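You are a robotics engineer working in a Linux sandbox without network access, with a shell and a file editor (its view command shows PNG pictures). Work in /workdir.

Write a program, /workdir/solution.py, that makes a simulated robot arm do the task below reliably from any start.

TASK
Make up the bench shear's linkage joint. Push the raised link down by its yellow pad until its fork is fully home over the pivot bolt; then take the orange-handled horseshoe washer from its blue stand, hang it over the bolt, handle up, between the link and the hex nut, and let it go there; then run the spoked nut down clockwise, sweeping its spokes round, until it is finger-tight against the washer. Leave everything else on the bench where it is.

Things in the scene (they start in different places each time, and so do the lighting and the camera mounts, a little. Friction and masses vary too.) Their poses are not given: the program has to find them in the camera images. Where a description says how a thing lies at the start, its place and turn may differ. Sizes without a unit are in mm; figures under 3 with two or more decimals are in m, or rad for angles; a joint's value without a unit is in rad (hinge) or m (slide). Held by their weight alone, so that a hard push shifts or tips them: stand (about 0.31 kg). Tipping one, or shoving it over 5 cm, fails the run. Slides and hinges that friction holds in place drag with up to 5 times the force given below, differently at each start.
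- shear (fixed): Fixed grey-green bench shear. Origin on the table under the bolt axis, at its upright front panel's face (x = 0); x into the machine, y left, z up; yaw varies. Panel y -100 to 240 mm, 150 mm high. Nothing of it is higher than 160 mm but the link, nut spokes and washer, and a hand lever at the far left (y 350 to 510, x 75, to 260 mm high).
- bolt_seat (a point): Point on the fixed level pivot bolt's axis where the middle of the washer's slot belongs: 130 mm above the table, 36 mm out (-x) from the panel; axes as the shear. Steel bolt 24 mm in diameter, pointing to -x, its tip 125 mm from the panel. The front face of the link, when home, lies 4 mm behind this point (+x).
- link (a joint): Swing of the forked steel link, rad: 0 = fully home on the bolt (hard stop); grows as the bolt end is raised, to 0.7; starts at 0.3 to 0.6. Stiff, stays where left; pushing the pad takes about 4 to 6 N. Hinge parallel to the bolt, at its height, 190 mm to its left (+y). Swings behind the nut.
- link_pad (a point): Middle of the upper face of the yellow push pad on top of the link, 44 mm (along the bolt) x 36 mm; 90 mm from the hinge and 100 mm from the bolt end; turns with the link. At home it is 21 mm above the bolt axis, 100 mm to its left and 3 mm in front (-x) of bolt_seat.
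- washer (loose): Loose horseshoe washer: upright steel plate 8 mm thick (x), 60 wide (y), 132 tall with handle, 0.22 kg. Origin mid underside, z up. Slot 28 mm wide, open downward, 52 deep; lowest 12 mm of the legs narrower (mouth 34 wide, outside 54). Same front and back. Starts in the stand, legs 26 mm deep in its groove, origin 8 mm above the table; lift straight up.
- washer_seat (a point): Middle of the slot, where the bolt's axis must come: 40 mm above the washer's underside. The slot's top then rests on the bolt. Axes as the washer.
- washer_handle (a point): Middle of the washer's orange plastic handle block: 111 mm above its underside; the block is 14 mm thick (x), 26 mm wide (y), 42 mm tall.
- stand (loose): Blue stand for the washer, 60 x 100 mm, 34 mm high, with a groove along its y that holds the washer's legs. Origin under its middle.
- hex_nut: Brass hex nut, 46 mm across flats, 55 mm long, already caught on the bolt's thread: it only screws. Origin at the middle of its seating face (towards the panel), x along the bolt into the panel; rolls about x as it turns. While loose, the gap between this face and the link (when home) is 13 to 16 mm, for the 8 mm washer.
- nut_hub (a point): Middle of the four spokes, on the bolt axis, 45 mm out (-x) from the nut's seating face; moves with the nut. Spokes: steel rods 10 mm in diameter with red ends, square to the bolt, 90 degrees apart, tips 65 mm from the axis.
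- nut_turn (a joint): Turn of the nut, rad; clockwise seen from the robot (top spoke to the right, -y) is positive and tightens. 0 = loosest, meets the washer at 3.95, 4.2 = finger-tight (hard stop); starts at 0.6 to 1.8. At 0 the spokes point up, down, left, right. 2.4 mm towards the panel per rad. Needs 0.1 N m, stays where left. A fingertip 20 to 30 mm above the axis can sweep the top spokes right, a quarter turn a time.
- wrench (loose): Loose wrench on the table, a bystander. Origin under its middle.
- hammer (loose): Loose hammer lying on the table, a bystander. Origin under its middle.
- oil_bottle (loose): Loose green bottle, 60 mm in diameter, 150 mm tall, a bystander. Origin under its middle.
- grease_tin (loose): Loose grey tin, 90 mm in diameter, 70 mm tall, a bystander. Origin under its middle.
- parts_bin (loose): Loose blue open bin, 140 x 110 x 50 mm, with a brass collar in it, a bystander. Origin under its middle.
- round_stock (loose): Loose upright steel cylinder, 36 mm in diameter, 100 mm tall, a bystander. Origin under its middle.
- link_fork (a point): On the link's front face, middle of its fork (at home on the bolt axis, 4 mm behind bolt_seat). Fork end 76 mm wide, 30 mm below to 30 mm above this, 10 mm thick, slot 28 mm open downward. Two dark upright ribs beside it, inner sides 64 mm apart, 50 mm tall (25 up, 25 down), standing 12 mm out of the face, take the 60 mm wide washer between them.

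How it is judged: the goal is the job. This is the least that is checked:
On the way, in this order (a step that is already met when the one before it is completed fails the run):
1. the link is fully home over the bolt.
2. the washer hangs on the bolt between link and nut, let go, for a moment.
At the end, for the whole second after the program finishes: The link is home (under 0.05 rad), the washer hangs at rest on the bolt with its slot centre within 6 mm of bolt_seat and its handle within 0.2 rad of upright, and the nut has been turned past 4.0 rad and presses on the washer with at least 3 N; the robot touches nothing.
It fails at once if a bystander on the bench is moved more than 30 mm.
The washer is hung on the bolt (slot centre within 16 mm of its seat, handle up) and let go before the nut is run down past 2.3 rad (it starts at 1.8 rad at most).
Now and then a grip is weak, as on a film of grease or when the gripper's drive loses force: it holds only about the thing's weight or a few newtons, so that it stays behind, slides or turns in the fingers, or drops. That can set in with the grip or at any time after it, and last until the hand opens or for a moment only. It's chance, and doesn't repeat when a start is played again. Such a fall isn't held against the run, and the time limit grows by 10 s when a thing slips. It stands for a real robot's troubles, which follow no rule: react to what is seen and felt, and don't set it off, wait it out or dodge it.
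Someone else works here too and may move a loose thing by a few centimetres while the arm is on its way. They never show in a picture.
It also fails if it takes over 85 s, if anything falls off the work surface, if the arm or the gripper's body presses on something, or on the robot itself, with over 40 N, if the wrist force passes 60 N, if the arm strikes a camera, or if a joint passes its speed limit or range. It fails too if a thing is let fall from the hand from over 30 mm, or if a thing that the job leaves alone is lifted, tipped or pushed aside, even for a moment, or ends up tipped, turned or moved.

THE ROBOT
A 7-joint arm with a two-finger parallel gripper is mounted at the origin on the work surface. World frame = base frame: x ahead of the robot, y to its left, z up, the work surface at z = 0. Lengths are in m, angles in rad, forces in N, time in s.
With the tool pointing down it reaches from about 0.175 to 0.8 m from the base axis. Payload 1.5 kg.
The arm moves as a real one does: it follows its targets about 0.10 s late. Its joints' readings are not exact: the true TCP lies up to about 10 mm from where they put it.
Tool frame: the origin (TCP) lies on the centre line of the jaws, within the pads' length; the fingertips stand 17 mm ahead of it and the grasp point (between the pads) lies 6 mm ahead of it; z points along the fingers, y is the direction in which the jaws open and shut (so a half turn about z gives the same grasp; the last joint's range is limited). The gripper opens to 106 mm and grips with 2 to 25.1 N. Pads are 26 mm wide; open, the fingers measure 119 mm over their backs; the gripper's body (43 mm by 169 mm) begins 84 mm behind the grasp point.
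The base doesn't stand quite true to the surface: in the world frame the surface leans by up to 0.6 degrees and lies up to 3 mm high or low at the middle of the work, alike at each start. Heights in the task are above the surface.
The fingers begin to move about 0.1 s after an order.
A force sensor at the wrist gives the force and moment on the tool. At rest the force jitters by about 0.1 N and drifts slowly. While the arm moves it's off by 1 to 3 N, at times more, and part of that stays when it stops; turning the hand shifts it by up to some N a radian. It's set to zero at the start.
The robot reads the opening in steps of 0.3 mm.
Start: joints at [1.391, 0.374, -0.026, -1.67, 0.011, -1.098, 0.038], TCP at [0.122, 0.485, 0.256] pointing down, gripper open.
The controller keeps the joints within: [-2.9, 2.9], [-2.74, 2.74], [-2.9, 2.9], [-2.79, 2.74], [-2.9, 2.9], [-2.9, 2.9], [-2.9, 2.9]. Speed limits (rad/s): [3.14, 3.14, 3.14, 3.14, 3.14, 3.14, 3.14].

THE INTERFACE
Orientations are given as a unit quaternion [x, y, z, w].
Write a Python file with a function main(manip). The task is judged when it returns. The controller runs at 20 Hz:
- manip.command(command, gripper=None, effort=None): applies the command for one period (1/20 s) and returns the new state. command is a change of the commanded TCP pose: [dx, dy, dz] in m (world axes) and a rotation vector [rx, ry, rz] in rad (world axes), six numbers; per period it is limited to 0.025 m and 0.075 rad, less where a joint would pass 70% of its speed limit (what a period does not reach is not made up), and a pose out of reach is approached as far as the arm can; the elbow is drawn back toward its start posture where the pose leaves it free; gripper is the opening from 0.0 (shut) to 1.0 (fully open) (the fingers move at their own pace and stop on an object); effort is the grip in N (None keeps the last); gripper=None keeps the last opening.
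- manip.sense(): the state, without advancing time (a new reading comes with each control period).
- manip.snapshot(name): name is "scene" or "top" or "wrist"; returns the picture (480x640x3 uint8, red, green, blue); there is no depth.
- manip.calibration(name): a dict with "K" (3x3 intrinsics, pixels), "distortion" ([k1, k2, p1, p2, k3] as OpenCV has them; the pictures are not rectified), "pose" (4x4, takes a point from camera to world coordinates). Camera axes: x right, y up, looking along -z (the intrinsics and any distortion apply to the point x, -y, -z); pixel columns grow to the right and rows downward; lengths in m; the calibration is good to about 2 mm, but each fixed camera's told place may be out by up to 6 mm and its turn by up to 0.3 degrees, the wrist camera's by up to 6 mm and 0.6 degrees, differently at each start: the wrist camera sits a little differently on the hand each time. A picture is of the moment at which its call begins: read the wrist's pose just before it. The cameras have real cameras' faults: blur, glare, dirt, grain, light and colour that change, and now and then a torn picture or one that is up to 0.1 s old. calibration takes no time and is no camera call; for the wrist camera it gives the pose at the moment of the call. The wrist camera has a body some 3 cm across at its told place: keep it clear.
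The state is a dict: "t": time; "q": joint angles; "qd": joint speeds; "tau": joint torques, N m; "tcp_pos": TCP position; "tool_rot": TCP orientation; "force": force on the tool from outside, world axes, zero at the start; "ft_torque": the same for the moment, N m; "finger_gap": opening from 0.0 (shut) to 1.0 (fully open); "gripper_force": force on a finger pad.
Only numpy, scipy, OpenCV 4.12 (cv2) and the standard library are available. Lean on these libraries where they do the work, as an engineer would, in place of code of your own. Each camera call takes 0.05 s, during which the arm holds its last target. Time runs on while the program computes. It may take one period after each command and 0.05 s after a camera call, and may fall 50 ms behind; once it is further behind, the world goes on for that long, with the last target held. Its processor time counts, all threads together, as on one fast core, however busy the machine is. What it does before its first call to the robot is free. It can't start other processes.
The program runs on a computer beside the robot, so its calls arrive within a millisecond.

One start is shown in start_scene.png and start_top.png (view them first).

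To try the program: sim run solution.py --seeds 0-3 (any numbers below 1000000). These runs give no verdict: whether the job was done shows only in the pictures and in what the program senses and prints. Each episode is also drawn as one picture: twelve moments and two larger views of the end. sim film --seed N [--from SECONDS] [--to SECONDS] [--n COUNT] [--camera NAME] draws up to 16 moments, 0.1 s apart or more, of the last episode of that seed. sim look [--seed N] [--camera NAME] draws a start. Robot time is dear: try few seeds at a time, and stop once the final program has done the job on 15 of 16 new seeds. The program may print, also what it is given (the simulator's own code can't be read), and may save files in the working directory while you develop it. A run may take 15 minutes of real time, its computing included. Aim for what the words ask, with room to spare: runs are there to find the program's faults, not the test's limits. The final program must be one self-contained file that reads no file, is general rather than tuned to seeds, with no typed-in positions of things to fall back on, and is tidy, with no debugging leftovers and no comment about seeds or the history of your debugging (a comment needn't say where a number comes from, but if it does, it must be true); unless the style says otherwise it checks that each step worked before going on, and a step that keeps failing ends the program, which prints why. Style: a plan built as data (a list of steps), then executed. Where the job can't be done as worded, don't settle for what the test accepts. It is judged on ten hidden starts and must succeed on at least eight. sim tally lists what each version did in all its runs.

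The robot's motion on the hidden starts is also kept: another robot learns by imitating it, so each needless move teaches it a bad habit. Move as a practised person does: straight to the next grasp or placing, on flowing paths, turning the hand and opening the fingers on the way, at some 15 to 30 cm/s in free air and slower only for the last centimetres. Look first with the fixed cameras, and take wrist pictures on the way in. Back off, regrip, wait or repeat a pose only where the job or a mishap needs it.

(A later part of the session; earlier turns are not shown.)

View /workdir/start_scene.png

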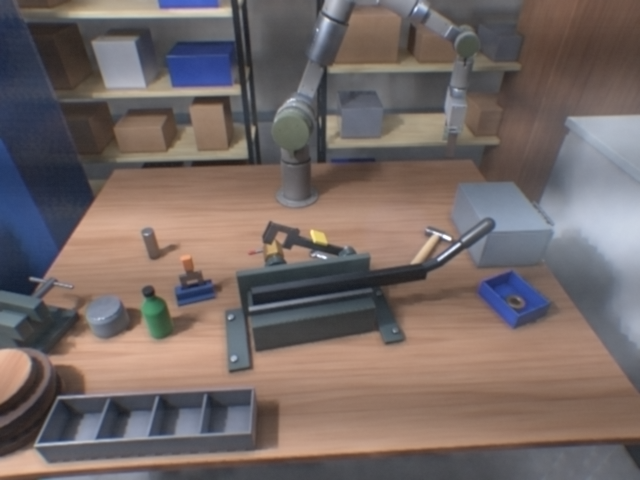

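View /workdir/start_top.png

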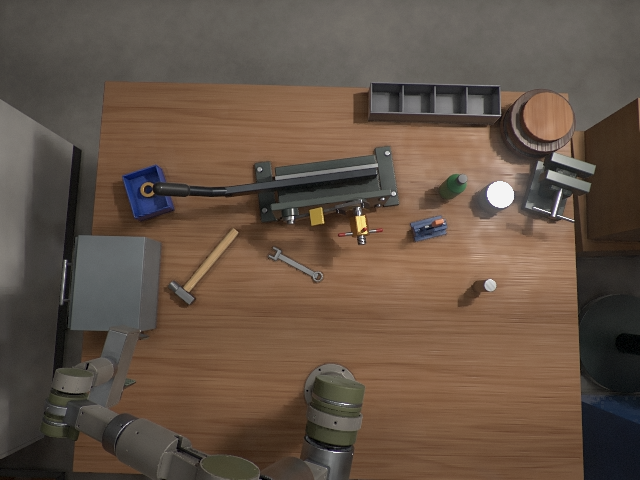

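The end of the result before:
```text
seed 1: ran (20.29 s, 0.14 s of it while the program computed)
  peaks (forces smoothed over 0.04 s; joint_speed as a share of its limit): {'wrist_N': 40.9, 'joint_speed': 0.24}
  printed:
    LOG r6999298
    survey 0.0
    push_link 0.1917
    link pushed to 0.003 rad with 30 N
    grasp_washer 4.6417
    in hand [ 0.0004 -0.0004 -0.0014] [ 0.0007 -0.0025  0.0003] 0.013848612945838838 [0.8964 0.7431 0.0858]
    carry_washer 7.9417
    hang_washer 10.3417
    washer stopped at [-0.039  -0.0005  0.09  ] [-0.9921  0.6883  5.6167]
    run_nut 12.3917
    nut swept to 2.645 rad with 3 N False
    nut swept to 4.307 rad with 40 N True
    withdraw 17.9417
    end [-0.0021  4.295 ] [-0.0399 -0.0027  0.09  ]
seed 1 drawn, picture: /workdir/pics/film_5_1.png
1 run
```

```bash
cd /workdir; python3 an.py r6999298; python3 an.py r6999298 t 12 19; python3 an.py r6999298 t 0 12 3
```

View /workdir/z.png

View /workdir/pics/film_5_1.png

```text
0 0.00 shear:0.70 cpu36 v0.00 age0.000 [595.2   6.3  -0.1 364.4   1.9   0.2] [0.45 1.2 ]
0 0.00 shear:0.70 cpu36 v0.00 age0.000 [595.1   9.3  -0.1 367.1   2.1   0.3] [0.45 1.2 ]
0 0.00 shear:0.64 cpu40 v0.00 age0.000 [593.4   5.7  -0.1 359.3   2.1  -0.1] [0.45 1.2 ]
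0 0.00 shear:0.71 link:0.66 nut:0.67 cpu52 v0.00 age0.000 [595.1   6.3  -0.  364.7   2.8  -0.2] [0.378 1.104]
0 0.00 stand:0.17 washe:0.40 cpu36 v0.00 age-0.000 [ 676.9 -382.2    0.2  791.3] [-0.5  0.   0.   0.   5.  -0.8]
0 0.00 stand:0.74 washe:0.57 cpu40 v0.00 age0.000 [ 405.4 -185.6   -0.1 -357.2] [ 0.1  0.1 -0.   0.  -1.9  0.9]
1 0.19 finge:0.65 finge:0.83 cpu48 v0.00 age-0.000 [ 2.8 -3.2  2.1  1.7  2.3  1.6]
2 2.64 shear:0.53 link:0.48 nut:0.58 cpu70 v0.20 age0.057 [594.1 -15.3  -2.4 343.   -2.6   7.5] [0.388 1.098]
3 2.99 shear:0.51 link:0.52 nut:0.50 cpu71 v0.11 age-0.019 [593.4 -13.5  -1.8 346.5  -0.2   8.2] [0.4   1.105]
4 3.34 shear:0.43 link:0.49 nut:0.57 cpu64 v0.10 age0.014 [592.7 -10.3  -1.3 348.5   1.4   8.6] [0.401 1.101]
5 5.24 shear:0.53 link:0.50 nut:0.48 cpu71 v0.18 age-0.006 [592.8 -10.4  -1.4 348.8   1.    8.4] [-0.001  1.101]
6 5.59 shear:0.20 link:0.32 nut:0.24 cpu55 v0.27 age0.000 [592.8 -10.5  -0.4 348.7  -0.1   8.4] [-0.   1.1]
7 6.29 stand:0.65 washe:0.67 cpu56 v0.24 age0.000 [ 401.8 -199.6    0.5 -382.4] [ 0.1 -0.1  0.  -0.   1.3 -1.4]
8 6.64 stand:0.70 washe:0.66 cpu56 v0.17 age0.006 [ 402.8 -197.7    0.5 -377.8] [ 0.1 -0.2 -0.   0.1  0.4 -1.4]
9 6.99 stand:0.64 washe:0.58 cpu52 v0.10 age0.014 [ 402.9 -197.7    0.1 -377.2] [ 0.1 -0.1 -0.   0.1 -0.2 -0.5]
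10 7.34 stand:0.63 washe:0.47 cpu36 v0.09 age0.009 [ 403.3 -197.7   -0.3 -377.7] [ 0.1 -0.1 -0.   0.1  0.1  0.2]
11 7.49 finge:0.40 finge:0.34 cpu27 v0.02 age-0.000 [ 3.1 -3.4  2.   0.2  0.4  0.7]
12 8.44 washe:0.49 cpu20 v0.14 age0.000 [ 403.3 -197.8   -0.2 -378. ] [ 0.1  0.1 -0.1 -0.3 -0.3  0.5]
13 8.79 washe:0.47 cpu27 v0.26 age0.000 [ 403.3 -197.8   -0.2 -378.1] [ 0.1  0.1 -0.2 -0.5 -0.1  0.8]
14 9.64 shear:0.43 link:0.27 nut:0.34 cpu82 v0.24 age0.007 [592.3 -10.   -2.3 348.    1.9   7.2] [-0.001  1.101]
14 9.64 washe:0.44 cpu23 v0.24 age0.000 [ 403.3 -197.8   -0.2 -378.2] [ 0.1  0.1 -0.3  0.1  0.1  1. ]
15 9.99 shear:0.54 link:0.52 nut:0.44 cpu79 v0.06 age0.004 [593.2 -10.   -1.6 349.1   0.7   7.1] [-0.001  1.102]
15 9.99 washe:0.43 cpu19 v0.06 age0.004 [ 403.3 -197.8   -0.2 -378.2] [ 0.1  0.1 -0.5  0.4  0.1  1.2]
16 10.34 shear:0.55 link:0.67 nut:0.49 cpu78 v0.06 age0.015 [593.4  -9.9  -2.2 348.5   0.2   7.2] [-0.001  1.102]
16 10.34 washe:0.41 cpu26 v0.06 age0.015 [ 403.3 -197.8   -0.2 -378.3] [ 0.1  0.1 -0.6  0.6  0.4  1.4]
17 12.84 shear:0.46 link:0.58 nut:0.48 cpu58 v0.12 age0.031 [593.4  -9.3  -1.9 348.9   0.6   7.2] [-0.001  1.102]
17 12.84 washe:0.48 cpu28 v0.12 age0.031 [ 403.3 -197.7   -0.2 -378.3] [ -0.   -1.8  -0.1 -12.6   3.2  -1.3]
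18 13.19 shear:0.20 link:0.24 nut:0.36 cpu55 v0.20 age0.002 [593.4  -9.4  -2.2 348.5   0.4   7.3] [-0.001  1.102]
18 13.19 washe:0.16 cpu36 v0.20 age-0.005 [ 403.3 -197.7   -0.2 -378.3] [ -0.1  -1.9  -0.1 -14.6   3.4   2.5]
19 14.94 shear:0.45 link:0.40 nut:0.47 cpu47 v0.02 age-0.007 [593.9  -8.9  -1.4 348.9   1.5   7.6] [-0.002  2.706]
19 14.94 washe:0.35 cpu34 v0.02 age-0.006 [ 403.3 -197.7   -0.2 -378.3] [-0.1 -2.4 -0.1 -2.8  7.   7.7]
20 15.29 shear:0.40 link:0.41 nut:0.38 cpu70 v0.18 age0.031 [593.9  -8.6  -1.2 348.7   1.7   7.5] [-0.002  2.709]
20 15.29 washe:0.29 cpu28 v0.18 age0.031 [ 403.3 -197.7   -0.2 -378.4] [-0.1 -2.5 -0.  -1.6  7.8 10.5]
21 15.64 shear:0.37 link:0.40 nut:0.35 cpu75 v0.20 age-0.002 [593.5  -8.9  -2.  348.8   1.6   7.4] [-0.002  2.709]
21 15.64 washe:0.22 cpu30 v0.20 age-0.002 [ 403.3 -197.8   -0.2 -378.1] [-0.1 -2.5 -0.   0.4  6.9 10.5]
22 18.84 shear:0.59 link:0.44 nut:0.40 cpu68 v0.03 age-0.008 [593.6  -8.9  -2.2 348.8   1.9   7.5] [-0.002  4.295]
22 18.84 washe:0.18 cpu27 v0.03 age-0.008 [ 403.3 -197.8   -0.2 -378. ] [-0.1 -2.5 -0.  -2.   8.1 10.5]
12.04 [-39.7  -0.3 203.5] [-1.1  2.1 -2.2] [ 0.02  0.02 -0.03] gap 13.8 gf 25.0
12.09 [-39.8  -0.2 202. ] [-1.2  2.2 -2.4] [ 0.02  0.01 -0.02] gap 13.8 gf 25.0
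12.14 [-39.9  -0.2 200.6] [-1.4  2.6 -2.4] [ 0.03  0.02 -0.03] gap 13.8 gf 25.0
12.19 [-39.5  -0.5 200.3] [-1.8  3.1  3.3] [ 0.15  0.12 -0.03] gap 13.8 gf 25.0
12.24 [-39.3  -0.7 200.3] [-2.8  3.7  7.5] [ 0.31  0.31 -0.04] gap 13.8 gf 25.0
12.29 [-39.2  -0.7 200.3] [-2.   3.2  5.7] [ 0.2   0.14 -0.04] gap 13.8 gf 25.0
12.34 [-39.7  -0.5 199.5] [-1.4  2.1 -0.1] [ 0.03  0.03 -0.03] gap 18.7 gf 0.0
12.39 [-40.6  -0.1 199. ] [-1.8  2.3 -0.7] [ 0.04  0.05 -0.04] gap 25.9 gf 0.0
12.44 [-40.1  -0.3 200. ] [-1.5  2.2  0.6] [ 0.01  0.01 -0.03] gap 28.6 gf 0.0
12.49 [-39.8  -0.4 200.4] [-1.3  2.5  0.5] [ 0.02 -0.02 -0.04] gap 29.5 gf 0.0
12.54 [-40.5  -0.1 201.1] [-1.8  2.7 -0.4] [ 0.03  0.02 -0.04] gap 29.8 gf 0.0
12.59 [-40.8   0.  203.7] [-1.   3.1 -0.6] [ 0.02  0.01 -0.04] gap 29.8 gf 0.0
12.64 [-40.7  -0.  208.6] [-1.4  2.6 -0.3] [ 0.02 -0.   -0.03] gap 30.1 gf 0.0
12.69 [-40.6  -0.1 215.4] [-1.8  2.8  0. ] [ 0.01  0.01 -0.03] gap 30.1 gf 0.0
12.74 [-40.5  -0.3 223.5] [-2.3  2.1  0.8] [ 0.03  0.01 -0.04] gap 30.1 gf 0.0
12.79 [-40.2  -0.4 231.4] [-1.8  2.2  0.7] [ 0.02  0.   -0.04] gap 30.1 gf 0.0
12.84 [-40.5  -0.  237.5] [-0.5  2.4  0.9] [ 0.02 -0.03 -0.01] gap 30.1 gf 0.0
12.94 [-43.3   3.2 244.5] [-1.2  2.6  1.2] [ 0.02  0.03 -0.04] gap 25.3 gf 0.0
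12.99 [-44.7   5.7 244.9] [0.3 0.8 1.1] [-0.05 -0.1  -0.04] gap 16.3 gf 0.0
13.04 [-50.5  10.7 242.9] [-2.   2.5  0.6] [-0.    0.04 -0.03] gap 6.6 gf 0.0
13.09 [-55.6  16.5 240.9] [-0.7  3.1 -0.1] [ 0.01 -0.01 -0.04] gap 2.4 gf 0.0
13.14 [-61.3  23.3 238.6] [-0.9  3.2  0.8] [ 0.02 -0.   -0.02] gap 0.9 gf 0.0
13.19 [-67.6  30.5 236.1] [-1.5  2.8  0.5] [ 0.02  0.01 -0.04] gap 0.6 gf 0.0
13.29 [-80.7  45.5 231.5] [-3.   4.7  0.1] [ 0.15  0.17 -0.04] gap 0.6 gf 0.0
13.34 [-82.2  48.3 229.6] [0.6 1.6 0.6] [-0.01 -0.12 -0.02] gap 0.6 gf 0.0
13.39 [-87.1  52.  225.7] [-2.5  3.2 -0.1] [ 0.03  0.09 -0.02] gap 0.6 gf 0.0
13.44 [-89.7  55.3 221. ] [-2.4  2.8 -0. ] [ 0.06  0.04 -0.04] gap 0.6 gf 0.0
13.49 [-91.   57.  215.8] [-2.3  3.   0.2] [ 0.06  0.03 -0.03] gap 0.6 gf 0.0
13.54 [-91.7  57.3 210.4] [-1.9  2.7  0.4] [ 0.03  0.02 -0.03] gap 0.6 gf 0.0
13.59 [-91.9  57.  204.3] [-1.8  1.9 -0.2] [ 0.03  0.01 -0.03] gap 0.6 gf 0.0
13.64 [-92.3  56.8 198.4] [-1.2  2.5 -0.7] [ 0.02  0.   -0.04] gap 0.6 gf 0.0
13.69 [-92.7  56.4 193.6] [-1.4  2.5 -0.9] [ 0.03  0.02 -0.03] gap 0.6 gf 0.0
13.74 [-92.6  55.2 190.7] [-1.2  2.8 -0.3] [ 0.07  0.02 -0.03] gap 0.6 gf 0.0
13.79 [-92.6  52.5 189.3] [-0.6  2.5 -0.4] [ 0.04 -0.04 -0.04] gap 0.6 gf 0.0
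13.84 [-93.6  49.4 188.4] [-1.9  2.7 -0.9] [ 0.03  0.04 -0.04] gap 0.6 gf 0.0
13.89 [-93.2  45.8 188.3] [-1.7  2.2 -0.7] [ 0.03  0.01 -0.04] gap 0.6 gf 0.0
13.94 [-92.9  42.8 189. ] [-2.5  5.8  0.8] [ 0.56  0.13 -0.03] gap 0.6 gf 1.3
13.99 [-92.5  40.  190.2] [-2.3  6.5  1.9] [ 0.68  0.24 -0.03] gap 0.6 gf 1.5
14.04 [-91.8  35.3 191.7] [-3.1  6.4  3.6] [ 0.73  0.33 -0.05] gap 0.6 gf 2.0
14.09 [-91.3  29.4 193.3] [-3.1  6.   3.6] [ 0.61  0.37 -0.06] gap 0.6 gf 1.8
14.14 [-90.9  23.6 194.5] [-3.1  5.5  3.1] [ 0.51  0.32 -0.05] gap 0.6 gf 1.6
14.19 [-90.5  18.2 195.1] [-2.2  4.5  3.7] [ 0.47  0.29 -0.05] gap 0.6 gf 1.4
14.24 [-90.3  13.2 195.3] [-2.8  5.5  3.6] [ 0.56  0.28 -0.05] gap 0.6 gf 1.7
14.29 [-89.9   8.2 195.1] [-2.   5.7  2.8] [ 0.55  0.21 -0.06] gap 0.6 gf 1.6
14.34 [-89.7   3.1 194.5] [-2.8  5.2  2.9] [ 0.5   0.18 -0.04] gap 0.6 gf 1.5
14.39 [-89.4  -2.  193.4] [-2.   4.8  2.3] [ 0.51  0.07 -0.05] gap 0.6 gf 1.7
14.44 [-89.2  -6.6 191.7] [-1.7  5.3  1.5] [ 0.47 -0.01 -0.03] gap 0.6 gf 1.5
14.49 [-88.9 -11.2 189.6] [-1.1  5.4  1.9] [ 0.46 -0.05 -0.03] gap 0.6 gf 1.5
14.54 [-88.7 -15.5 186.9] [-0.5  5.1  2. ] [ 0.43 -0.13 -0.02] gap 0.6 gf 1.5
14.59 [-88.6 -19.4 184. ] [-0.1  4.7  1.6] [ 0.4  -0.22 -0.01] gap 0.6 gf 1.5
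14.64 [-88.6 -22.4 181.4] [0.1 4.6 2.1] [ 0.38 -0.31 -0.01] gap 0.6 gf 1.4
14.69 [-88.5 -24.3 179.3] [0.4 4.  1.6] [ 0.34 -0.35 -0.01] gap 0.6 gf 1.3
14.74 [-88.5 -25.5 177.9] [1.  3.9 2.7] [ 0.34 -0.26 -0.01] gap 0.6 gf 2.0
14.79 [-88.6 -26.3 176.9] [0.1 3.9 1.9] [ 0.32 -0.33 -0.01] gap 0.6 gf 1.6
14.84 [-88.5 -26.9 176. ] [-0.1  4.1  2.3] [ 0.26 -0.25 -0.02] gap 0.6 gf 1.7
14.89 [-88.3 -27.6 175.2] [-0.2  3.8  2. ] [ 0.26 -0.22 -0.01] gap 0.6 gf 1.6
14.94 [-88.3 -28.3 174.1] [-0.7  3.7  1.9] [ 0.2  -0.22 -0.02] gap 0.6 gf 1.7
15.04 [-88.4 -28.5 174. ] [0.3 2.8 0.5] [ 0.08 -0.32 -0.02] gap 0.6 gf 0.6
15.09 [-90.7 -27.6 174.7] [-0.8  2.4 -0.2] [ 0.07 -0.13 -0.02] gap 0.6 gf 0.3
15.14 [-93.2 -27.1 178.3] [-2.5  2.  -1.2] [ 0.02  0.08 -0.04] gap 0.6 gf 0.0
15.19 [-92.3 -26.7 185.5] [-1.9  1.9 -1.5] [-0.    0.02 -0.04] gap 0.6 gf 0.0
15.24 [-90.9 -25.5 194.4] [-1.   2.5 -0.5] [ 0.02 -0.01 -0.04] gap 0.6 gf 0.0
15.29 [-90.6 -24.3 203.2] [-1.7  2.8 -0.2] [ 0.01 -0.   -0.04] gap 0.6 gf 0.0
15.39 [-89.7 -18.5 217.5] [-1.4  2.4  1.5] [ 0.05  0.02 -0.04] gap 0.6 gf 0.0
15.44 [-89.2 -14.7 220.5] [-0.8  1.2  0.6] [-0.04 -0.04 -0.04] gap 0.6 gf 0.0
15.49 [-89.7  -8.5 223.1] [-2.2  1.5 -0.1] [-0.03  0.07 -0.04] gap 0.6 gf 0.0
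15.54 [-88.3  -0.4 225.6] [-1.4  1.9  0.6] [-0.02 -0.03 -0.03] gap 0.6 gf 0.0
15.59 [-88.    9.7 226.2] [-1.9  2.6 -0.1] [ 0.02 -0.   -0.03] gap 0.6 gf 0.0
15.64 [-88.1  19.8 226.1] [-2.   2.5 -0.6] [ 0.03  0.01 -0.04] gap 0.6 gf 0.0
15.74 [-87.6  39.3 226.4] [-1.7  5.4 -0.4] [ 0.18  0.04 -0.04] gap 0.6 gf 0.0
15.79 [-86.6  43.5 225.9] [-0.5  2.4  0.3] [ 0.01 -0.06 -0.04] gap 0.6 gf 0.0
15.84 [-87.7  47.7 223.5] [-2.4  1.9  0.1] [ 0.02  0.04 -0.04] gap 0.6 gf 0.0
15.89 [-87.6  52.3 220.1] [-1.6  3.1 -0.3] [ 0.07  0.01 -0.03] gap 0.6 gf 0.0
15.94 [-87.3  54.8 216. ] [-0.9  2.8  0.7] [ 0.08 -0.01 -0.05] gap 0.6 gf 0.0
15.99 [-87.7  55.  210.5] [-1.6  2.4  0.3] [ 0.04  0.   -0.03] gap 0.6 gf 0.0
16.04 [-88.5  54.4 204.4] [-1.8  2.3 -0.5] [ 0.02  0.02 -0.05] gap 0.6 gf 0.0
16.09 [-89.1  54.  198.6] [-2.2  1.9 -0.7] [ 0.    0.02 -0.04] gap 0.6 gf 0.0
16.14 [-89.3  53.9 194.1] [-2.   2.5 -0.8] [ 0.03  0.02 -0.02] gap 0.6 gf 0.0
16.19 [-89.   53.3 191.4] [-1.7  3.1 -0.6] [ 0.06  0.01 -0.03] gap 0.6 gf 0.0
16.24 [-88.8  51.  190.1] [-0.9  3.3 -0. ] [ 0.03 -0.04 -0.04] gap 0.6 gf 0.0
16.29 [-89.8  48.4 189.4] [-1.7  2.6 -0.1] [-0.    0.04 -0.04] gap 0.6 gf 0.0
16.34 [-89.5  46.5 189.6] [-1.9  2.6 -0.2] [ 0.02  0.03 -0.04] gap 0.6 gf 0.0
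16.39 [-88.4  44.5 190.4] [-1.2  3.7  0.3] [ 0.3   0.11 -0.06] gap 0.6 gf 0.9
16.44 [-88.6  42.7 191.1] [-3.1  7.   2.9] [ 0.79  0.27 -0.04] gap 0.6 gf 1.9
16.49 [-88.1  39.1 192.4] [-4.2  7.8  4.2] [ 0.87  0.47 -0.06] gap 0.6 gf 2.5
16.54 [-87.4  33.5 193.8] [-4.2  6.7  4.2] [ 0.75  0.43 -0.07] gap 0.6 gf 2.2
16.59 [-86.7  27.6 194.6] [-3.4  6.   3.4] [ 0.59  0.34 -0.06] gap 0.6 gf 1.8
16.64 [-86.2  22.1 195.1] [-2.6  5.2  3.1] [ 0.52  0.28 -0.07] gap 0.6 gf 1.5
16.69 [-85.8  16.8 195.3] [-2.3  4.8  3. ] [ 0.54  0.22 -0.04] gap 0.6 gf 1.5
16.74 [-85.6  11.7 195.4] [-2.1  6.   3.1] [ 0.57  0.19 -0.05] gap 0.6 gf 1.6
16.79 [-85.3   6.6 195. ] [-2.2  5.4  1.9] [ 0.59  0.08 -0.02] gap 0.6 gf 1.6
16.84 [-85.1   1.5 194.1] [-0.8  5.3  1.4] [ 0.54 -0.04 -0.04] gap 0.6 gf 1.5
16.89 [-85.1  -3.4 192.8] [-0.2  5.   1.4] [ 0.55 -0.18 -0.03] gap 0.6 gf 1.6
16.94 [-84.8  -8.  191. ] [-0.   5.2  2.2] [ 0.56 -0.24 -0.01] gap 0.6 gf 1.5
16.99 [-84.6 -12.4 188.7] [0.  5.4 1.8] [ 0.57 -0.36 -0.02] gap 0.6 gf 1.6
17.04 [-84.5 -16.5 186. ] [1.  5.1 1.3] [ 0.58 -0.5   0.01] gap 0.6 gf 1.6
17.09 [-84.9 -20.  183.5] [0.7 5.  2. ] [ 0.49 -0.39 -0.03] gap 0.6 gf 1.8
17.14 [-84.8 -22.3 181.5] [1.4 6.2 2.8] [ 0.71 -0.59  0.  ] gap 0.6 gf 2.3
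17.19 [-84.7 -23.5 180.1] [1.6 6.6 3.6] [ 0.65 -0.58  0.02] gap 0.6 gf 2.8
17.24 [-84.6 -24.4 179.2] [1.5 6.6 4.3] [ 0.78 -0.57  0.  ] gap 0.6 gf 3.0
17.29 [-84.5 -25.1 178.3] [1.2 6.4 5.3] [ 0.77 -0.52 -0.  ] gap 0.6 gf 3.4
17.34 [-84.7 -25.8 177.5] [-0.8  6.5  5.5] [ 0.72 -0.33 -0.03] gap 0.6 gf 4.2
17.39 [-84.5 -26.5 176.6] [0.4 6.7 6.4] [ 0.87 -0.35 -0.01] gap 0.6 gf 4.8
17.44 [-84.5 -27.2 175.7] [-0.1  6.9  7.7] [ 0.8  -0.29 -0.01] gap 0.6 gf 5.1
17.49 [-84.4 -27.8 174.8] [-0.1  7.   8.3] [ 0.87 -0.23 -0.02] gap 0.6 gf 5.4
17.54 [-84.4 -28.3 173.9] [-0.9  8.4 12. ] [ 1.02 -0.13 -0.02] gap 0.6 gf 7.1
17.59 [-84.3 -28.4 173.6] [-1.8  9.5 15. ] [ 1.2   0.06 -0.03] gap 0.6 gf 8.4
17.64 [-84.3 -28.6 173.1] [-2.9 10.5 18.5] [ 1.38  0.26 -0.04] gap 0.6 gf 10.1
17.69 [-84.3 -28.8 172.7] [-3.5 12.  22. ] [ 1.61  0.41 -0.05] gap 0.6 gf 11.8
17.74 [-84.3 -29.  172.3] [-4.6 13.1 25.6] [ 1.72  0.62 -0.06] gap 0.6 gf 13.4
17.79 [-84.4 -29.2 171.9] [-5.4 14.  29.2] [ 1.94  0.78 -0.06] gap 0.6 gf 15.1
17.84 [-84.4 -29.3 171.6] [-6.3 15.  32.3] [ 2.07  0.95 -0.06] gap 0.6 gf 16.4
17.89 [-84.4 -29.4 171.3] [-6.9 15.6 34.6] [ 2.19  1.08 -0.07] gap 0.6 gf 17.4
17.94 [-84.4 -29.5 171.1] [-7.5 16.2 36.8] [ 2.28  1.2  -0.09] gap 0.6 gf 18.5
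17.99 [-84.4 -29.6 170.9] [-8.1 16.7 38.3] [ 2.38  1.28 -0.08] gap 0.6 gf 19.4
18.04 [-84.4 -29.6 170.9] [-7.9 16.7 37.9] [ 2.37  1.24 -0.08] gap 0.6 gf 19.2
18.09 [-84.4 -29.5 171.1] [-6.4 14.9 34.1] [ 2.13  0.96 -0.08] gap 0.6 gf 17.3
18.14 [-84.3 -29.4 171.9] [-4.1 12.7 24.4] [ 1.82  0.51 -0.05] gap 0.6 gf 13.1
18.19 [-84.3 -28.9 173.4] [-1.  10.2 12.5] [ 1.46 -0.02 -0.02] gap 0.6 gf 7.6
18.24 [-84.9 -28.7 175.8] [ 1.6  5.4 -0.8] [ 0.36 -0.32 -0.01] gap 0.6 gf 0.5
18.29 [-88.4 -31.2 181.7] [-1.4  2.6 -2. ] [ 0.05  0.01 -0.02] gap 0.6 gf 0.0
18.34 [-89.8 -33.5 191.2] [-1.6  1.8  0. ] [-0.05  0.06 -0.03] gap 0.6 gf 0.0
18.39 [-88.5 -33.1 201.5] [-0.3  2.  -0.1] [ 0.02 -0.02 -0.04] gap 0.6 gf 0.0
18.44 [-88.1 -32.2 211.6] [-1.3  3.4  0.5] [ 0.06 -0.01 -0.04] gap 0.6 gf 0.0
18.49 [-88.4 -32.6 221.6] [-2.   3.1  0.5] [ 0.02  0.01 -0.04] gap 0.6 gf 0.0
18.54 [-88.6 -32.9 231.4] [-2.3  2.4  0.8] [ 0.03  0.02 -0.04] gap 0.6 gf 0.0
18.59 [-88.3 -32.8 240.4] [-1.5  3.1  0.2] [ 0.03  0.01 -0.03] gap 0.6 gf 0.0
18.64 [-88.  -32.5 247.7] [-1.3  2.2  1.1] [ 0.02  0.   -0.03] gap 0.6 gf 0.0
18.69 [-87.9 -32.4 253. ] [-1.3  2.   0.7] [ 0.02  0.02 -0.04] gap 0.6 gf 0.0
18.74 [-87.6 -32.  256.5] [-1.8  2.2  0.4] [ 0.02  0.01 -0.04] gap 0.6 gf 0.0
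18.79 [-87.3 -31.3 258.7] [-1.7  2.7  0.1] [ 0.03  0.   -0.03] gap 0.6 gf 0.0
18.84 [-86.6 -30.8 260. ] [-1.4  2.7  0.3] [ 0.02 -0.   -0.04] gap 0.6 gf 0.0
18.94 [-86.2 -30.2 260.5] [-1.6  2.  -0. ] [ 0.02  0.01 -0.03] gap 0.6 gf 0.0
18.99 [-86.  -29.8 260.6] [-1.4  2.3 -0.1] [ 0.02 -0.   -0.04] gap 0.6 gf 0.0
0.29 [-276.7  627.3  254.1] [-0.1  0.  -0.1] [ 0. -0. -0.] gap 106.0 gf 0.0
0.44 [-273.7  623.9  256. ] [-0.3  0.6 -0.1] [0.04 0.   0.01] gap 92.1 gf 0.0
0.59 [-265.5  607.   259.1] [-0.3  0.8 -0.3] [0.04 0.02 0.01] gap 59.9 gf 0.0
0.74 [-250.3  578.1  265.8] [-0.3  0.8 -1. ] [ 0.01  0.01 -0.  ] gap 26.5 gf 0.0
0.89 [-233.9  546.2  273. ] [-0.8 -0.  -0. ] [0.01 0.01 0.01] gap 2.1 gf 0.0
1.04 [-217.7  514.3  279.9] [-1.4 -0.   1.1] [0.01 0.   0.  ] gap 0.6 gf 0.0
1.19 [-201.6  482.2  285.9] [-1.5  0.6 -0.4] [0.01 0.01 0.01] gap 0.6 gf 0.0
1.34 [-186.1  449.5  290.4] [-0.9  0.3  0.7] [ 0.    0.01 -0.  ] gap 0.6 gf 0.0
1.49 [-169.7  417.4  295.5] [-1.5  1.1  0.5] [ 0.01  0.01 -0.01] gap 0.6 gf 0.0
1.64 [-153.4  385.3  298.6] [-2.   2.7 -0.5] [ 0.02  0.02 -0.  ] gap 0.6 gf 0.0
1.79 [-137.   353.1  300.8] [-2.6  2.5  0.5] [ 0.02  0.02 -0.01] gap 0.6 gf 0.0
1.94 [-120.5  320.9  301.9] [-0.2  2.2 -0.3] [-0.    0.01 -0.01] gap 0.6 gf 0.0
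2.09 [-104.   288.7  302. ] [-1.3  1.8 -0.4] [ 0.01  0.01 -0.02] gap 0.6 gf 0.0
2.24 [-87.4 256.5 301.1] [-0.3  2.4 -0.5] [ 0.02  0.02 -0.02] gap 0.6 gf 0.0
2.39 [-70.9 224.3 299.7] [-1.1  2.6  0.7] [ 0.02  0.01 -0.03] gap 0.6 gf 0.0
2.54 [-54.8 191.1 296.2] [-1.3  2.6  0.6] [-0.   -0.   -0.03] gap 0.6 gf 0.0
2.74 [-42.9 162.  279. ] [-2.   1.  -0.3] [-0.07  0.02 -0.04] gap 0.6 gf 0.0
2.89 [-38.9 151.7 269.4] [-1.6  3.3 -0.4] [ 0.04 -0.01 -0.04] gap 0.6 gf 0.0
3.09 [-39.4 133.  257.2] [-1.9  2.1 -1.1] [-0.04  0.03 -0.04] gap 0.6 gf 0.0
3.24 [-38.8 128.5 243.8] [-1.4  2.8 -0.8] [ 0.02  0.   -0.04] gap 0.6 gf 0.0
3.44 [-40.1 123.4 223.3] [-1.8  2.   0.1] [ 0.    0.05 -0.04] gap 0.6 gf 0.0
3.59 [-39.7 121.6 212.4] [-1.5  2.7 -0.9] [ 0.02  0.03 -0.03] gap 0.6 gf 0.0
3.74 [-39.  118.6 204.4] [-2.1  4.9  5.3] [ 0.49  0.39 -0.04] gap 0.6 gf 2.6
3.89 [-39.1 113.6 196.3] [-2.9  5.7  6.9] [ 0.6   0.24 -0.04] gap 0.6 gf 3.7
4.04 [-39.1 109.2 187.1] [-2.2  7.   6.4] [ 0.74  0.15 -0.03] gap 0.6 gf 3.5
4.19 [-39.1 105.8 177.8] [-1.8  6.7  5.7] [ 0.85  0.   -0.03] gap 0.6 gf 3.1
4.34 [-39.1 104.3 172.2] [-1.1  7.6  5. ] [ 0.98 -0.09 -0.03] gap 0.6 gf 2.6
4.49 [-39.1 102.4 169.5] [-0.7  5.7  9.2] [ 1.14  0.16 -0.03] gap 0.6 gf 4.3
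4.64 [-39.1 102.4 169.3] [-5.8 12.2 27.8] [ 1.87  0.87 -0.06] gap 0.6 gf 13.9
4.79 [-39.1 102.4 169.4] [-5.4 11.7 22.8] [ 1.76  0.78 -0.06] gap 0.6 gf 11.4
4.94 [-45.1  98.1 174. ] [-2.7  1.5 -1.5] [-0.04  0.11 -0.03] gap 0.6 gf 0.0
5.09 [-42.3  99.2 202.4] [-1.5  3.1  0.3] [ 0.05 -0.01 -0.03] gap 0.6 gf 0.0
5.24 [-44.7  96.8 230.6] [-0.7  3.5 -0.3] [ 0.05 -0.03 -0.04] gap 0.6 gf 0.0
5.44 [-59.1  82.5 251.2] [-0.6  3.8 -0.3] [ 0.12 -0.03 -0.02] gap 24.7 gf 0.0
5.59 [-85.2  54.9 255.7] [-0.8  3.3 -0.3] [ 0.03  0.01 -0.04] gap 52.1 gf 0.0
5.79 [-119.6   20.6  255.3] [-0.5  4.7 -0.9] [ 0.13 -0.04 -0.04] gap 55.1 gf 0.0
5.94 [-148.5   -9.7  255.7] [-1.3  3.1 -0.3] [ 0.03  0.01 -0.04] gap 55.1 gf 0.0
6.09 [-175.7  -37.5  255.6] [-0.5  3.5  0.1] [ 0.02  0.01 -0.05] gap 55.1 gf 0.0
6.24 [-202.4  -65.4  253.8] [-0.7  3.6  1. ] [ 0.    0.02 -0.04] gap 55.1 gf 0.0
6.44 [-228.5  -91.8  237.5] [0.2 4.  0.9] [ 0.07 -0.02 -0.05] gap 55.1 gf 0.0
6.59 [-241.7 -107.4  216.1] [-1.5  2.6  0. ] [-0.01  0.06 -0.04] gap 55.1 gf 0.0
6.79 [-246.2 -113.8  186. ] [-0.9  3.4  0.3] [ 0.03  0.01 -0.04] gap 55.1 gf 0.0
6.94 [-245.4 -112.8  163.6] [-0.5  3.8 -0.1] [ 0.06  0.02 -0.04] gap 55.1 gf 0.0
7.14 [-243.7 -112.5  145.4] [-0.8  3.7  0.8] [ 0.05  0.01 -0.05] gap 55.1 gf 0.0
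7.29 [-243.1 -111.6  130.3] [-0.9  2.5 -0.1] [ 0.03  0.01 -0.05] gap 55.1 gf 0.0
7.49 [-243.1 -111.   118.7] [-0.8  3.2 -0. ] [ 0.02 -0.   -0.05] gap 55.1 gf 0.0
7.69 [-242.9 -111.3  117.9] [-0.7  3.  -0.1] [ 0.03  0.   -0.06] gap 50.3 gf 0.0
7.84 [-242.9 -111.4  118.2] [-0.6  3.2  0.2] [ 0.03  0.   -0.06] gap 19.9 gf 0.0
7.99 [-242.9 -111.4  118.3] [-0.3  2.8 -0.5] [-0.02 -0.03 -0.05] gap 13.8 gf 25.0
8.14 [-243.6 -110.5  121.9] [ 0.4  2.5 -2.9] [-0.14 -0.17 -0.05] gap 13.8 gf 25.0
8.29 [-244.3 -110.5  139.8] [-1.3  3.3 -1.7] [-0.    0.02 -0.03] gap 13.8 gf 25.0
8.44 [-243.8 -110.1  161. ] [-0.8  3.  -3.1] [-0.01 -0.01 -0.05] gap 13.8 gf 25.0
8.64 [-237.8 -105.1  190.8] [-2.7  3.4 -3.6] [ 0.06  0.2  -0.05] gap 13.8 gf 25.0
8.79 [-220.   -96.8  224.7] [-0.2  2.5 -3.2] [ 0.   -0.02 -0.05] gap 13.8 gf 25.0
8.99 [-200.4  -84.5  268.3] [-2.8  2.8 -3.7] [ 0.08  0.21 -0.05] gap 13.8 gf 25.0
9.14 [-178.7  -74.6  300.5] [-1.5  3.1 -1.2] [ 0.01  0.06 -0.04] gap 13.8 gf 25.0
9.29 [-152.7  -60.3  317.6] [-1.   3.4 -1.5] [ 0.02  0.07 -0.04] gap 13.8 gf 25.0
9.44 [-119.6  -42.3  321.5] [-1.7  3.  -1.5] [ 0.03  0.03 -0.02] gap 13.8 gf 25.0
9.59 [-85.6 -23.8 321.2] [-1.2  3.1 -1.6] [ 0.03 -0.02 -0.03] gap 13.8 gf 25.0
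9.79 [-54.4  -5.6 315.1] [-2.6  3.1 -1.6] [ 0.15  0.11 -0.05] gap 13.8 gf 25.0
9.94 [-46.   -3.  306.7] [-2.   2.8 -2.9] [ 0.06  0.06 -0.03] gap 13.8 gf 25.0
10.14 [-40.3  -0.9 297.1] [-1.6  2.  -1.6] [ 0.02  0.07 -0.03] gap 13.8 gf 25.0
10.29 [-39.3   0.5 286.9] [-0.9  2.1 -2.3] [ 0.04  0.02 -0.04] gap 13.8 gf 25.0
10.49 [-39.9   0.1 278.6] [-1.4  2.5 -2.2] [ 0.03  0.03 -0.03] gap 13.8 gf 25.0
10.64 [-39.4   0.  274.7] [-1.5  2.2 -2.3] [ 0.02  0.02 -0.05] gap 13.8 gf 25.0
10.79 [-39.5   0.3 268.1] [-1.4  2.7 -2. ] [ 0.01  0.02 -0.03] gap 13.8 gf 25.0
10.94 [-39.4   0.4 262.1] [-1.2  2.8 -1.9] [ 0.04  0.01 -0.03] gap 13.8 gf 25.0
11.09 [-39.3   0.4 256. ] [-1.8  2.4 -2.2] [ 0.03  0.01 -0.03] gap 13.8 gf 25.0
11.24 [-39.3   0.4 250. ] [-1.6  2.7 -2.2] [ 0.03  0.02 -0.04] gap 13.8 gf 25.0
11.39 [-39.2   0.3 240.7] [-1.   2.2 -2.4] [ 0.01  0.   -0.02] gap 13.8 gf 25.0
11.54 [-39.6   0.5 228.5] [-2.   2.5 -2.1] [ 0.02  0.02 -0.04] gap 13.8 gf 25.0
11.69 [-39.5   0.3 216.9] [-1.8  2.5 -2.8] [ 0.01  0.01 -0.03] gap 13.8 gf 25.0
11.84 [-39.9   0.5 208. ] [-2.   2.1 -2.1] [ 0.03  0.03 -0.04] gap 13.8 gf 25.0
11.99 [-39.2   0.1 204.8] [-1.2  1.8 -2. ] [ 0.01  0.01 -0.03] gap 13.8 gf 25.0
```

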